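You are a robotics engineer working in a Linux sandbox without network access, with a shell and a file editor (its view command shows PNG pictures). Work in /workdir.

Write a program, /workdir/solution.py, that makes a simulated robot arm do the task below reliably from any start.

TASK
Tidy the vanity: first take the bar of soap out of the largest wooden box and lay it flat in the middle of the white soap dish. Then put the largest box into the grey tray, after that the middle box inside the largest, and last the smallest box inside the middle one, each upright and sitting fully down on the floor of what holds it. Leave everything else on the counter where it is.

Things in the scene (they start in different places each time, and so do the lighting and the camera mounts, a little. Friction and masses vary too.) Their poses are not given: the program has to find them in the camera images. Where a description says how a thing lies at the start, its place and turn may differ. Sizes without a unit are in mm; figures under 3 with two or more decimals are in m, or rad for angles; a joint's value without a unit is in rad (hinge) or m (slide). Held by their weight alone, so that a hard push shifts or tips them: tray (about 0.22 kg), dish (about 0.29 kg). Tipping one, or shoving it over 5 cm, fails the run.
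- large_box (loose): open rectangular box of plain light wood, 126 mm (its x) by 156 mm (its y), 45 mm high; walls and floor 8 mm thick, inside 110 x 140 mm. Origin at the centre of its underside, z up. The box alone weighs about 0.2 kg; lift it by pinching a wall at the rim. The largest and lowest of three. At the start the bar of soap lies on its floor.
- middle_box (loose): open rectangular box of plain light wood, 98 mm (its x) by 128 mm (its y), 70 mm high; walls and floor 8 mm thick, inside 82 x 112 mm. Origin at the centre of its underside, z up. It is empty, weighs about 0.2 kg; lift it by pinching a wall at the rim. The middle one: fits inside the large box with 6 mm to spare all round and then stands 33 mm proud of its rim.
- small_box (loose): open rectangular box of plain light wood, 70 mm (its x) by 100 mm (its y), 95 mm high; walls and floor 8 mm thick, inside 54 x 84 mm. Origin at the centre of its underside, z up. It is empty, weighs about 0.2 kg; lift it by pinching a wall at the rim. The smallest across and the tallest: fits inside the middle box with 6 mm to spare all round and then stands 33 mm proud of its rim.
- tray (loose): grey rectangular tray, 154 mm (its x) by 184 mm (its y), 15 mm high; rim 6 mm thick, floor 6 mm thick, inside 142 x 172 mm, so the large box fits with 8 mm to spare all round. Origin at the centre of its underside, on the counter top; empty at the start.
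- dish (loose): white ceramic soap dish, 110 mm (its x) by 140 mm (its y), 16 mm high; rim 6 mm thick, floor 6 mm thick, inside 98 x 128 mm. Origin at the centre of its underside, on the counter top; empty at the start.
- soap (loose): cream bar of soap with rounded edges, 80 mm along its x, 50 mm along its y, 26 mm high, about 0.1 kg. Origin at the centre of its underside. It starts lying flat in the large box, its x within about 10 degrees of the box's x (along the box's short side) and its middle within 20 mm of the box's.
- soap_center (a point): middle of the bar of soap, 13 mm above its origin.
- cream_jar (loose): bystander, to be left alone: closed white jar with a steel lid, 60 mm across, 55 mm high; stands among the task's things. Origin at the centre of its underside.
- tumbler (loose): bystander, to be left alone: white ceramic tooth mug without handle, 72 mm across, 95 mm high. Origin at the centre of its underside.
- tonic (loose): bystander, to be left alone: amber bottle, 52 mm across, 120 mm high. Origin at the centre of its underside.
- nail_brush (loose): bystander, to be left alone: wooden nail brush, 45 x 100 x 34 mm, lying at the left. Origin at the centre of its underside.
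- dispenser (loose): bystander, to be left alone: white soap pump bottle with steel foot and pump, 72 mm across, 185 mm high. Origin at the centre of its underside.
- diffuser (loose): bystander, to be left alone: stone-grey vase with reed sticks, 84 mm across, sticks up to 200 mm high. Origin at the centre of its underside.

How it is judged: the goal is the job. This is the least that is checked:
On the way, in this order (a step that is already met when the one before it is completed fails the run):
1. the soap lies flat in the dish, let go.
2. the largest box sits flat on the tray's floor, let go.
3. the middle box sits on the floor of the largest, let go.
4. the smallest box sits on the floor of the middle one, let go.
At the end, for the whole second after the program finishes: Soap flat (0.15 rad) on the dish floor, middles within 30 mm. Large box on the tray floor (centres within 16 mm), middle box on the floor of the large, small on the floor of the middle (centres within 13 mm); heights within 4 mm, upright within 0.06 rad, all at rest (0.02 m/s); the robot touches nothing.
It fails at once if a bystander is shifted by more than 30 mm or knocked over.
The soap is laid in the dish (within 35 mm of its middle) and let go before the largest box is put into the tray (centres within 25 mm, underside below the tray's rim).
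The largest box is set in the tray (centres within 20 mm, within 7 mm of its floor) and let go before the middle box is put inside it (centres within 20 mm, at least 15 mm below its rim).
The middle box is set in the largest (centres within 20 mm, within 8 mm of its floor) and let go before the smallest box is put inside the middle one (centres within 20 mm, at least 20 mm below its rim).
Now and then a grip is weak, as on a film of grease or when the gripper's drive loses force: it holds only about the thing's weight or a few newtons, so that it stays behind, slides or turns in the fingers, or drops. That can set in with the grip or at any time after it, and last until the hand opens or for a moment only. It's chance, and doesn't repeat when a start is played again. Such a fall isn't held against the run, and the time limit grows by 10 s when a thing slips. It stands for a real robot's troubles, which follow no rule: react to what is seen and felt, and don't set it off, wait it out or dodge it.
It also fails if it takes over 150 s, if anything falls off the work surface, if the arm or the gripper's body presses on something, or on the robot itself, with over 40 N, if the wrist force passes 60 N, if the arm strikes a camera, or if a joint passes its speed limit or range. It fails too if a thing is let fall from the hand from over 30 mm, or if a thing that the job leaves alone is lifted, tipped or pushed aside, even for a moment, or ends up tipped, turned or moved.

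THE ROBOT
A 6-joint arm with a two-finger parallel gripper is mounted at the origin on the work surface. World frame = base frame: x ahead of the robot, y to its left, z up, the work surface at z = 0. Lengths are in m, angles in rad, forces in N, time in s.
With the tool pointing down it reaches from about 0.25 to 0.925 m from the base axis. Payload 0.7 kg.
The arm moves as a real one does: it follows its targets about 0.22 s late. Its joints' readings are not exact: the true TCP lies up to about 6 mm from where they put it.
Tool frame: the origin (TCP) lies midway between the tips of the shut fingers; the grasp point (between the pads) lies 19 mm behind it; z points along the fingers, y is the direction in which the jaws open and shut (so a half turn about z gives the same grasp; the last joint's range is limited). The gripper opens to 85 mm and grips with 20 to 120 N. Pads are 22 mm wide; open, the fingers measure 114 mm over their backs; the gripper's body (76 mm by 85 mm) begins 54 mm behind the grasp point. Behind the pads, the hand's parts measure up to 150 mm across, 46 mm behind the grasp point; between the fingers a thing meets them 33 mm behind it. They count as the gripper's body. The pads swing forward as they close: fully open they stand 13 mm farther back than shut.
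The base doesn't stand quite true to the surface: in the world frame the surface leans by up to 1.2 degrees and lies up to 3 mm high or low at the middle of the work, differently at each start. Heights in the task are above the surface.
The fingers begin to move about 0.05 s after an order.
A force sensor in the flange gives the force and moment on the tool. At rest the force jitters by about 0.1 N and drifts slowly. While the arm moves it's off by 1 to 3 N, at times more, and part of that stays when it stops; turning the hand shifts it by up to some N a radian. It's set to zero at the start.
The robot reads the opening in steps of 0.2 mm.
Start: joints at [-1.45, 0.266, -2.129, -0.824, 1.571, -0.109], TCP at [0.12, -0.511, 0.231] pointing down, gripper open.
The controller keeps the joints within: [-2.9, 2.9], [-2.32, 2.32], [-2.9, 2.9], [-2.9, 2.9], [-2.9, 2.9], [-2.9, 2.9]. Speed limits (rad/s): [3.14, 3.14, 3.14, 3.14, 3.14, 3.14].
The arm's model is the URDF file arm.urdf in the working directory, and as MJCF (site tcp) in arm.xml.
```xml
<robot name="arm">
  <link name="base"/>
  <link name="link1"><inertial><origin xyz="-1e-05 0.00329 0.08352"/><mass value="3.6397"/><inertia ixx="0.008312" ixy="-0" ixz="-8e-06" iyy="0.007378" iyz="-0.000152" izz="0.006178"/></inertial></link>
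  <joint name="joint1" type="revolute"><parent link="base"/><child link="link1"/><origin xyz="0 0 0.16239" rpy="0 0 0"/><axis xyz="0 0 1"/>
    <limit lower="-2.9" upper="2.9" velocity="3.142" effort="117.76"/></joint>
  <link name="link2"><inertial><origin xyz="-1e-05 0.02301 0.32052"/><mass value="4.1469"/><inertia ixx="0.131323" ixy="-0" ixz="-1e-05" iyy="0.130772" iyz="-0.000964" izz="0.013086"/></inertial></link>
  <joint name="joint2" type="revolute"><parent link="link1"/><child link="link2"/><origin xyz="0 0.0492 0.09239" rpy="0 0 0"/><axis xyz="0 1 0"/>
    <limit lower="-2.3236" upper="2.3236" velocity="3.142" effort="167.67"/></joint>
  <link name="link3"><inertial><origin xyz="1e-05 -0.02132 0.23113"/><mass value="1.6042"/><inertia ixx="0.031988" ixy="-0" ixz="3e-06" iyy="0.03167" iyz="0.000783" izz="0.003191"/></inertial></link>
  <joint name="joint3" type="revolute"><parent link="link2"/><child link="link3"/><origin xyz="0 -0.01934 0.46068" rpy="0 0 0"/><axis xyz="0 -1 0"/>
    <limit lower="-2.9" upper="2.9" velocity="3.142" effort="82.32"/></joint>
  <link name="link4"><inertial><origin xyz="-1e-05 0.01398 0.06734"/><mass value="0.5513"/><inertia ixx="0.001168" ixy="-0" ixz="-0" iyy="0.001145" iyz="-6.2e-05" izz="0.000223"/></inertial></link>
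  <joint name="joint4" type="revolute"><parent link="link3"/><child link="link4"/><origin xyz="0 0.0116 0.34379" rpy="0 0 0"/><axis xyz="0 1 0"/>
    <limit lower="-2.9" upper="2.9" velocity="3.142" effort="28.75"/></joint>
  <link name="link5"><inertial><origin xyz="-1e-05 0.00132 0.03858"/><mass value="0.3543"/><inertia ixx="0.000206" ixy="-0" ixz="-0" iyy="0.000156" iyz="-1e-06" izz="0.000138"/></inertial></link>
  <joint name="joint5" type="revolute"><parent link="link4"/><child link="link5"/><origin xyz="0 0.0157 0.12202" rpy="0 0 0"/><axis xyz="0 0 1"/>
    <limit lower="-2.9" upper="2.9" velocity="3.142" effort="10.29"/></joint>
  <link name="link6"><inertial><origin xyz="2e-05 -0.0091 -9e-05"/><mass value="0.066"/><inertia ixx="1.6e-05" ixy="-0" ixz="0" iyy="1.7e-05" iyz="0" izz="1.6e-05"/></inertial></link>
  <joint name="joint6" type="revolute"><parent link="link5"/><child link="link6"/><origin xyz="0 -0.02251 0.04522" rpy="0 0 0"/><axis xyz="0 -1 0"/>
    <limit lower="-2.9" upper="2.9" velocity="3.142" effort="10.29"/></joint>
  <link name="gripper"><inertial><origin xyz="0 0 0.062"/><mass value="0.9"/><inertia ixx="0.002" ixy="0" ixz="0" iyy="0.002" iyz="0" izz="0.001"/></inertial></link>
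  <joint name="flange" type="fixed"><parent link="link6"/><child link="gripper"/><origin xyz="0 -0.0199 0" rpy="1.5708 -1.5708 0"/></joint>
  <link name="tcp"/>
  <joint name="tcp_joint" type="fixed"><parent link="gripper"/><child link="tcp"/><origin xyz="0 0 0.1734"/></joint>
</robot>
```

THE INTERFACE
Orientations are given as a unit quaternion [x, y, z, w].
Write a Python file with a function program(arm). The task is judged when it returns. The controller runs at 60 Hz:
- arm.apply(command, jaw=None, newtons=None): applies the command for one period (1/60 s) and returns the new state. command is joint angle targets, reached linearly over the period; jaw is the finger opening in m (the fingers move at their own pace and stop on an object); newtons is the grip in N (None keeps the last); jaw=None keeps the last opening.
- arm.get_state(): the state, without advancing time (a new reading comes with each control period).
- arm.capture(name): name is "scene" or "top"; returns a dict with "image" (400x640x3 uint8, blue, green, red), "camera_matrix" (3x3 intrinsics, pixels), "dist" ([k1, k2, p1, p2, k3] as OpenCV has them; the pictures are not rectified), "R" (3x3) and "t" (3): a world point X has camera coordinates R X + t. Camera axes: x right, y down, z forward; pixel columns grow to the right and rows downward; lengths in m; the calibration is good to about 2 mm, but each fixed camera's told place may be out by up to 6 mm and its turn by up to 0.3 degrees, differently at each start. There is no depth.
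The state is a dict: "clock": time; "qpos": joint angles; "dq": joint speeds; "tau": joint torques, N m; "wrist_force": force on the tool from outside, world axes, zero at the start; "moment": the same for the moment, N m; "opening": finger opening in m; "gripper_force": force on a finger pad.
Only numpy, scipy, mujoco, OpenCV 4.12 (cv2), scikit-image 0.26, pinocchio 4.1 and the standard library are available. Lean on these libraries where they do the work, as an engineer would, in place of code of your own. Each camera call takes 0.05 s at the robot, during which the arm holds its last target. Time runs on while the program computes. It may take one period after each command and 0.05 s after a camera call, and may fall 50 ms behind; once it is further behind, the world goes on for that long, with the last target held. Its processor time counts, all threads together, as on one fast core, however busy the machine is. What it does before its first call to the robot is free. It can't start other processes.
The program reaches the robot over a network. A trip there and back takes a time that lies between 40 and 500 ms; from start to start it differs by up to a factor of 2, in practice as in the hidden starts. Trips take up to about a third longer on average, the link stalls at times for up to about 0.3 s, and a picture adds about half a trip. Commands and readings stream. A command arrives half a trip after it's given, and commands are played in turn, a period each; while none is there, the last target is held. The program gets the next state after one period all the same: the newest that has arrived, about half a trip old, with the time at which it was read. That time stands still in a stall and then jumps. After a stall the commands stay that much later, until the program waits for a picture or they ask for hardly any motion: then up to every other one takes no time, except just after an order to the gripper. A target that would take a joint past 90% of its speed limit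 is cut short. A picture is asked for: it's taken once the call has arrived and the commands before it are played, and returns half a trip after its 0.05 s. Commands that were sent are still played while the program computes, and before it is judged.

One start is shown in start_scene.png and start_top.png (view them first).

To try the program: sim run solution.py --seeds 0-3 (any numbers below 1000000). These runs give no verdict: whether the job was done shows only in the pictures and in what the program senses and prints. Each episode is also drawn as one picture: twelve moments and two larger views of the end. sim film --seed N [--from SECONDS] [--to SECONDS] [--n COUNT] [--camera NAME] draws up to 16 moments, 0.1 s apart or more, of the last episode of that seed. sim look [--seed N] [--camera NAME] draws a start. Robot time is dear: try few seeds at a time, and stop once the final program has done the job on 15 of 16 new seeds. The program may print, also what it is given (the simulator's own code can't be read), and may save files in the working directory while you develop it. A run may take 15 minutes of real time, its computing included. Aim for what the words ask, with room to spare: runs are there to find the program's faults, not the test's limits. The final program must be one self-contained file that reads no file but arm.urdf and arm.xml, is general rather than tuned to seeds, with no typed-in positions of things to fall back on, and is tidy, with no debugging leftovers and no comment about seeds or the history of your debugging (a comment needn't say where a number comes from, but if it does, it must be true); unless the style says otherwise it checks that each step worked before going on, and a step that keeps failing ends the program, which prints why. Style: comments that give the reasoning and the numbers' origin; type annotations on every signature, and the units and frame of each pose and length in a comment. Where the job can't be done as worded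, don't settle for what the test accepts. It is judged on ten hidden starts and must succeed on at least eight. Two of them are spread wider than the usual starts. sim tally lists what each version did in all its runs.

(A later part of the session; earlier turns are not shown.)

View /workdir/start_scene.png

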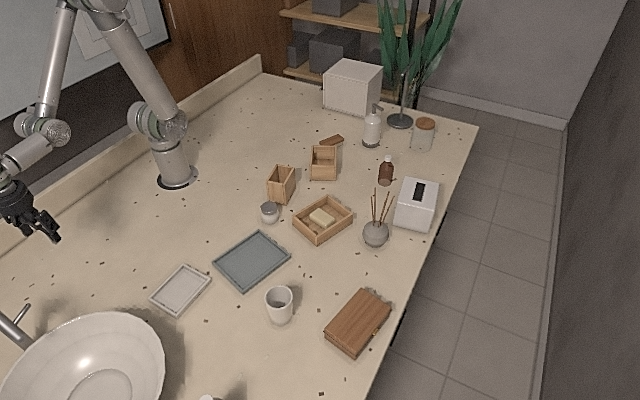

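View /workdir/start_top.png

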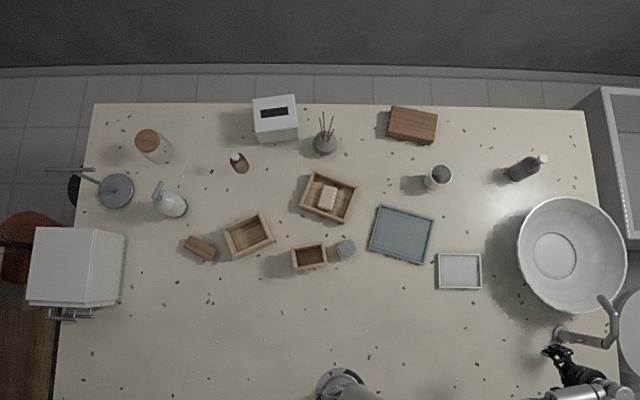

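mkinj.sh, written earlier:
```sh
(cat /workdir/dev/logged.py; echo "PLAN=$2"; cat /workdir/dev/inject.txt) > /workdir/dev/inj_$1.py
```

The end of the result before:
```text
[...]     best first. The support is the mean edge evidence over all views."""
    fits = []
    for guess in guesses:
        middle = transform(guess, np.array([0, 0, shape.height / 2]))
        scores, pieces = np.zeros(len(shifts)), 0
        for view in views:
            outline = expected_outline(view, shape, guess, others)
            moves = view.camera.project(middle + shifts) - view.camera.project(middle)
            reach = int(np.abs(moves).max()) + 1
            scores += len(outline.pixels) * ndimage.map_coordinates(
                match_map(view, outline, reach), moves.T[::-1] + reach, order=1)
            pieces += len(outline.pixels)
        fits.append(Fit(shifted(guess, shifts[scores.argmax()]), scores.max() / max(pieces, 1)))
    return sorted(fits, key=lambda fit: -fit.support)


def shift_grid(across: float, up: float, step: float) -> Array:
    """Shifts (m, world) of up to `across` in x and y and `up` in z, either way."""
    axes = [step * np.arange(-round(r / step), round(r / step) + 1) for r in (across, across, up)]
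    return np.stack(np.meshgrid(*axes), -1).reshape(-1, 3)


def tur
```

```bash
cd /workdir; sed -n 268,310p dev/parts/1_geom.py; sed -n 1,8p dev/parts/2_vision.py; sed -n '/^def tur/,$p' dev/parts/2_vision.py
```

```bash
cd /workdir; cat dev/parts/3_motion.py
```

```bash
cd /workdir; cat dev/parts/4_task.py; cat dev/mkinj.sh; cat dev/ed.py
```

```text

def tip_setback(opening: float) -> float:
    """How far (m) the fingertips stand behind the TCP: 0 shut, 13 mm open, as described."""
    return float(0.0572 - np.sqrt(0.0575 ** 2 - (opening / 2 - 0.0055) ** 2))


def hand_parts(opening: float) -> list[Array]:
    """The hand at an opening (m) as convex point sets (m, tool frame).

    The described sizes are those of the common 85 mm four-bar gripper, so that linkage's
    pivots are used here. The parts' thicknesses were fitted to the hand's outline in the
    pictures: they are for finding the hand, not for keeping it clear of things."""
    ring = np.array([[np.cos(a), np.sin(a)] for a in np.arange(12) * np.pi / 6])

    def link(pivots: Sequence[Array], radius: float, width: float) -> Array:
        outline = np.concatenate([pivot + radius * ring for pivot in pivots])
        return np.concatenate([np.insert(outline, 0, x, axis=1) for x in (-width / 2, width / 2)])

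    # Pivots as (y, z) of the tool frame.
    swing = finger_swing(opening)
    tip = np.array([opening / 2, -tip_setback(opening)])
    inner_root, outer_root = np.array([0.0132, -0.1017]), np.array([0.0306, -0.1077])
    knuckle = outer_root + 0.0318 * np.array([np.cos(swing - 0.13), np.sin(swing - 0.13)])
    inner_end, outer_end = tip + [0.0077, -0.0445], tip + [0.0257, -0.051]
    finger = [link([outer_root, knuckle], 0.0035, 0.008),
              link([knuckle, outer_end], 0.005, 0.023),
              link([inner_root, inner_end], 0.004, 0.029),
              link([inner_end, outer_end], 0.0055, 0.012),
              corners((-0.009, tip[0], tip[1] - 0.0375), (0.009, tip[0] + 0.005, tip[1])),
              link([inner_end, tip + [0.0075, -0.0105]], 0.005, 0.013)]
    barrel = np.concatenate([np.insert(0.037 * ring, 2, z, axis=1) for z in (-0.170, -0.128)])
    palm = np.concatenate([corners((-0.017, -0.0245, -0.125), (0.017, 0.0245, -0.0835)),
                           corners((-0.004, -0.0395, -0.125), (0.004, 0.0395, -0.099))])
    return [barrel, palm] + finger + [part * [1, -1, 1] for part in finger]


# -------------------------------------------------------------------------------- vision

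# Area searched for things and mapped for obstacles (m, world x and y): the arm's reach
# ahead of it, without the strip where it stands.
AREA = np.array([[0.22, -0.66], [0.92, 0.66]])
BRIGHTNESS, TINT = 0, 1  # The two channels in which edges are looked for.
def turned(pose: Pose, degrees: Iterable[float]) -> list[Pose]:
    """The pose turned about its own z axis by each of the angles."""
    return [pose @ make_pose(turn=(0, 0, np.radians(angle))) for angle in degrees]


def tipped(shape: Shape, pose: Pose, degrees: Iterable[float], ways: int) -> list[Pose]:
    """The pose tipped about the shape's middle by each angle, in `ways` directions."""
    middle = make_pose((0, 0, shape.height / 2))
    return [pose @ middle @ make_pose(turn=np.radians(angle) * np.array([np.cos(way), np.sin(way), 0]))
            @ np.linalg.inv(middle)
            for angle in degrees for way in np.arange(ways) * 2 * np.pi / ways]


def refined(views: Sequence[View], shape: Shape, guesses: Sequence[Fit],
            others: Layout) -> list[Fit]:
    """The guesses refined freely, best first. The support is the mean edge evidence."""
    poses = [guess.pose for guess in guesses]
    for _ in range(2):
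        poses = [fit_pose(views, shape, pose, others, FREE).pose for pose in poses]
    return search(views, shape, poses, np.zeros((1, 3)), others)


def find_fallen(views: Sequence[View], shape: Shape, last: Pose, others: Layout) -> Fit:
    """A thing that was let go at about the pose `last` (world) and now lies within 0.15 m,
    flat or leaning on something. The support is the mean edge evidence."""
    def possible(fit: Fit) -> bool:
        """The soap has so few edges that part of a box can pass for it, but it can't lie
        inside a wall."""
        sole = transform(fit.pose, shape.sole)
        return shape is not SOAP or (surface_under(others, sole, shape) - sole[:, 2]).max() < 0.02

    top = views[0]
    level = levelled(last, 0.015)
    flat = turned(level, range(-90, 90, 5))
    leaning = [pose for heading in turned(level, range(-30, 31, 6)) for pose in
               tipped(shape, heading, (10, 20, 32, 45), 4) + tipped(shape, heading, (15, 30), 8)]
    # Its outline looks different against wood, so that is tried as a background too.
    on_wood = {Shape("wood", (2.0, 2.0, 0.01), 0.0, 1): raised(level, -0.1)}
    best = Fit(last, 0.0)
    for guesses, background in ((flat, {}), (flat, on_wood), (leaning, {})):
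        # The top view gives a line of sight; both together then give the height along it.
        found = []
        for guess in search([top], shape, guesses, shift_grid(0.15, 0, 0.003), background)[:24]:
            sight = top.camera.eye - transform(guess.pose, np.array([0, 0, shape.height / 2]))
            shifts = (np.arange(-0.018, 0.09, 0.002)[:, None, None] * sight / sight[2]
                      + shift_grid(0.003, 0, 0.0015)).reshape(-1, 3)
            found += filter(possible, search(views, shape, [guess.pose], shifts, others))
        found.sort(key=lambda fit: -fit.support)
        best = max([best, *filter(possible, refined(views, shape, found[:4], others))],
                   key=lambda fit: fit.support)
        if best.support > 0.78:  # A thing in plain view scores 0.75 to 0.95.
            break
    return best


def locate_hand(views: Sequence[View], tool: Pose, opening: float, doubt: float) -> Fit:
    """Where the black hand is seen, within `doubt` (m) of where its TCP is expected (world),
    at an opening (m). The support is the poorer view's match with the drawn outline."""
    def slopes(picture: Array) -> Array:
        return np.dstack([cv2.Sobel(picture, cv2.CV_32F, *order) for order in ((1, 0), (0, 1))])

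    parts = [transform(tool, part) for part in hand_parts(opening)]
    reach = 14  # px, more than any shift tried below
    maps = []
    for view in views:
        drawn = cv2.resize(view.draw(parts, 4), view.size[::-1], interpolation=cv2.INTER_AREA)
        model = -slopes(cv2.GaussianBlur(drawn.astype(np.float32) / 255, (0, 0), 0.6))
        model[view.arm > 0] = 0
        # Dividing by the brightest neighbour makes the outline count alike on any ground.
        seen = slopes(view.grey) / (cv2.dilate(view.grey, np.ones((7, 7))) + 20)[..., None]
        seen = np.pad(seen, ((reach, reach), (reach, reach), (0, 0)))
        u, v, width, height = cv2.boundingRect(cv2.dilate(drawn, np.ones((5, 5))))
        model = model[v:v + height, u:u + width]
        maps.append(cv2.matchTemplate(seen[v:v + height + 2 * reach, u:u + width + 2 * reach],
                                      model, cv2.TM_CCORR) / ((model ** 2).sum() + 1))
    spot = transform(tool, np.array([0, 0, -0.07]))  # the middle of the fingers' linkage
    shift = np.zeros(3)
    for shifts in (shift_grid(doubt, doubt, 0.002), shift_grid(0.002, 0.002, 0.00025)):
        scores = np.array([ndimage.map_coordinates(
            scores, (view.camera.project(spot + shift + shifts) - view.camera.project(spot)).T[::-1]
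            + reach) for view, scores in zip(views, maps)])
        best = scores.sum(0).argmax()
        shift = shift + shifts[best]
    DBG.append(scores[:, best])
    return Fit(shifted(tool, shift), float(scores[:, best].min()))
DBG=[]


def spot_candidates(views: Sequence[View], shape: Shape) -> list[Fit]:
    """Rough poses at which a container may stand on the counter, going by the told cameras."""
    top, scene = views
    # Its middle lies deep inside a patch of its colour; closing fills in the soap and glints.
    patches = (top.channels[TINT] * shape.tint > 0.05).astype(np.uint8)
    patches = ndimage.binary_fill_holes(cv2.morphologyEx(patches, cv2.MORPH_CLOSE, np.ones((3, 3))))
    depth = cv2.distanceTransform(patches.astype(np.uint8), cv2.DIST_L2, 3)
    half_width = shape.size[0] / 2 / top.camera.pixel_size(np.array([0.6, 0, shape.height]))
    area = top.draw([corners((*AREA[0], 0), (*AREA[1], 0))])
    cores = (depth > 0.6 * half_width) & (depth < 1.7 * half_width) & (area > 0)
    fits = []
    for u, v, width, height, _ in cv2.connectedComponentsWithStats(cores.astype(np.uint8))[2][1:]:
        pixel, reach = np.array([u + width / 2, v + height / 2]), max(width, height) // 2 + 4
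        place = top.camera.point_at(pixel, shape.height / 2) * [1, 1, 0]
        trials = []
        for yaw in np.radians(np.arange(-90, 90, 4)):
            outline = expected_outline(top, shape, make_pose(place, (0, 0, yaw)), {})
            trials.append((*best_shift(match_map(top, outline, reach)), yaw))
        # A patch may hold two boxes that touch in the picture, so keep two distinct places.
        for _ in range(2):
            _, shift, yaw = max(trials, key=lambda trial: trial[0])
            guess = make_pose(top.camera.point_at(pixel + shift, shape.height / 2) * [1, 1, 0],
                              (0, 0, yaw))
            fit = fit_pose([top], shape, guess, {}, ON_SURFACE)
            seen = match_map(scene, expected_outline(scene, shape, fit.pose, {}), 7).max()
            fits.append(Fit(fit.pose, fit.support + seen))
            trials = [trial for trial in trials if np.linalg.norm(trial[1] - shift) > half_width]
            if not trials:
                break
    return sorted(fits, key=lambda fit: -fit.support)


def spot_containers(views: Sequence[View]) -> Layout:
    """Rough poses of the five containers: the best matches that don't overlap."""
    shapes = (TRAY, DISH, LARGE, MIDDLE, SMALL)
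    choices = []
    for fits in product(*(spot_candidates(views, shape)[:3] for shape in shapes)):
        if all(np.linalg.norm(fits[i].pose[:2, 3] - fits[j].pose[:2, 3])
               > 0.45 * (shapes[i].size[0] + shapes[j].size[0])
               for i in range(5) for j in range(i)):
            choices.append(fits)
    if not choices:
        raise GiveUp("the tray, the dish and the three boxes are not all to be seen")
    best = max(choices, key=lambda fits: sum(fit.support for fit in fits))
    return {shape: fit.pose for shape, fit in zip(shapes, best)}


def calibrate(views: Sequence[View], rough: Layout) -> tuple[Pose, Layout]:
    """Fit the cameras (in place), the counter and the containers on it to both pictures.
    Returns the counter's pose (world; its z = 0 is the surface) and the containers'."""
    told = [view.camera.pose for view in views]
    flat = np.array([[*pose[:2, 3], yaw_of(pose)] for pose in rough.values()])
    pivot = make_pose((*flat[:, :2].mean(0), 0))  # the middle of the work
    # Standard deviations, about half the described limits: each camera's place (m) and turn
    # (rad); the counter's height (m) and lean (rad); then, loosely, each thing's x, y and yaw.
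    spread = np.r_[([0.003] * 3 + [0.0025] * 3) * 2, 0.002, 0.01, 0.01, [0.02, 0.02, 0.1] * 5]

    def unpack(x: Array) -> tuple[Pose, Layout]:
        values = x * spread
        for view, pose, change in zip(views, told, values[:12].reshape(2, 2, 3)):
            view.camera.pose = pose @ make_pose(*change)
        counter = (pivot @ make_pose((0, 0, values[12]), (*values[13:15], 0))
                   @ make_pose(-pivot[:3, 3]))
        return counter, {shape: counter @ make_pose((px, py, 0), (0, 0, yaw))
                         for shape, (px, py, yaw) in zip(rough, flat + values[15:].reshape(-1, 3))}

    def carried_over(counter: Pose, pixels: Array) -> Array:
        """Pixels in the scene view of points of the counter seen in the top view."""
        above = Camera(top.camera.matrix, between(counter, top.camera.pose))
        return scene.camera.project(transform(counter, above.point_at(pixels, 0)))

    def residuals(x: Array) -> Array:
        counter, layout = unpack(x)
        misfits = np.concatenate([edges.misfit(layout[shape]) for shape, edges in found])
        apart = (carried_over(counter, pairs[0]) - pairs[1]).ravel()
        return np.r_[x, softened(misfits) if pairing else np.arcsinh(misfits), 2 * softened(apart)]

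    top, scene = views
    flecks = [view.flecks() for view in views]
    x = np.zeros(len(spread))
    # The first round takes out the told errors (up to 7 px). After it, the counter's flecks
    # can be paired between the views, which ties the cameras together all over the counter.
    for pairing, reach in ((0, 1.5), (4.0, 2.0), (2.0, 1.5), (1.0, 1.5)):  # px
        (counter, layout), found = unpack(x), []
        if pairing == 2.0:  # Now both views together can tell a rim from a shadow's edge.
            layout = {shape: search(views, shape, turned(pose, (-2, 0, 2)),
                                    shift_grid(0.014, 0, 0.001), layout)[0].pose
                      for shape, pose in layout.items()}
            flat = np.array([[*pose[:2, 3], yaw_of(pose)]
                             for pose in (between(counter, pose) for pose in layout.values())])
            x[15:] = 0
        for view, shape in product(views, rough):
            outline = expected_outline(view, shape, layout[shape], layout)
            if not pairing:
                outline.pixels = outline.pixels + best_shift(match_map(view, outline, 7))[1]
            found.append((shape, found_outline(view, outline, reach)))
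        gaps = np.linalg.norm(carried_over(counter, flecks[0])[:, None] - flecks[1], axis=2)
        pairs = [pixels[index] for pixels, index in zip(flecks, np.nonzero(gaps < pairing))]
        x = least_squares(residuals, x, method="lm", xtol=1e-3, ftol=1e-3).x
    DBG.append((len(pairs[0]),np.median(np.abs(carried_over(unpack(x)[0], pairs[0]) - pairs[1])).round(2)))
    DBG.append(x[:15].round(1))
    return unpack(x)


def find_obstacles(views: Sequence[View], layout: Layout) -> list[tuple[Array, float]]:
    """Everything on the counter but the task's things, each as the corners of a footprint
    (m, world x and y) and a height (m).

    Any patch of the top view that isn't bare counter or a known thing is an obstacle. It is
    taken to be as tall as the diffuser's reeds, unless it measures as the jar or the brush."""
    top, scene = views
    things = [transform(pose, corners(*shape.bounds)) for shape, pose in layout.items()]
    # From above, a thing's colour bleeds out by up to 3 px.
    known = [cv2.dilate(view.draw(things) | view.robot, np.ones((size, size))) > 0
             for view, size in zip(views, (7, 3))]
    unknown = (top.draw([corners((*AREA[0], 0), (*AREA[1], 0))]) > 0) & ~known[0]
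    above, aside = (tint / np.sqrt(brightness.clip(0.3))
                    for brightness, tint in (view.channels for view in views))
    above *= unknown
    # A lamp's sheen is a cool patch too, but faint, wider than the bystanders, and without
    # a sharp edge. The median filter takes only 8-bit pictures, hence the scaling.
    above += cv2.medianBlur((-1000 * above).clip(0, 40).astype(np.uint8), 41) / 1000
    sharp = np.linalg.norm(top.slopes[TINT], axis=0) > 0.35
    levels = np.arange(0.03, 0.135, 0.01)  # m, heights tried for a patch's top
    obstacles = []
    # Sign and least strength of the tint, and size (m) of the low thing that has it: brush, jar.
    for sign, least, size in ((1, 0.08, (0.045, 0.1, 0.034)), (-1, 0.025, (0.06, 0.06, 0.055))):
        labels, _ = ndimage.label(ndimage.binary_opening(sign * above > least, np.ones((4, 4))))
        contrary = ndimage.binary_dilation(-sign * above > 0.06, iterations=4)
        footprints, mismatches = [], []
        for patch in ndimage.value_indices(labels, ignore_value=0).values():
            pixels = np.array(patch[::-1], float).T
            if len(pixels) < 30 or sharp[patch].sum() < 12:
                continue
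            # The patch lies at the height at which the scene view confirms most of it.
            spots = np.array([top.camera.point_at(pixels, z) for z in levels])
            u, v = scene.camera.project(spots).round().astype(int).clip(
                0, np.array(scene.size[::-1]) - 1).transpose(2, 0, 1)
            shares = np.where(known[1][v, u], 0.5, sign * aside[v, u] > least).mean(1)
            level = shares.argmax() if shares.max() > 0.5 else -1
            outline = np.r_[top.camera.point_at(pixels, 0), spots[level]][:, :2]
            footprints.append(cv2.convexHull(outline.astype(np.float32))[:, 0])
            # Vase and bottle are of like size, but carry reeds and a cap of the contrary tint.
            sides = cv2.minAreaRect(top.camera.point_at(pixels, size[2])[:, :2].astype(np.float32))
            errors = (np.r_[sorted(sides[1]), levels[level]] - size) * (1, 1, 0.5)
            mismatches.append(np.linalg.norm(errors) + 0.05 * contrary[patch].mean())
            DBG.append((sign,np.linalg.norm(errors)*1e3,contrary[patch].mean()))
        obstacles += [(footprint, size[2] if mismatch == min(mismatches) < 0.02 else 0.2)
                      for footprint, mismatch in zip(footprints, mismatches)]
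    return obstacles
```

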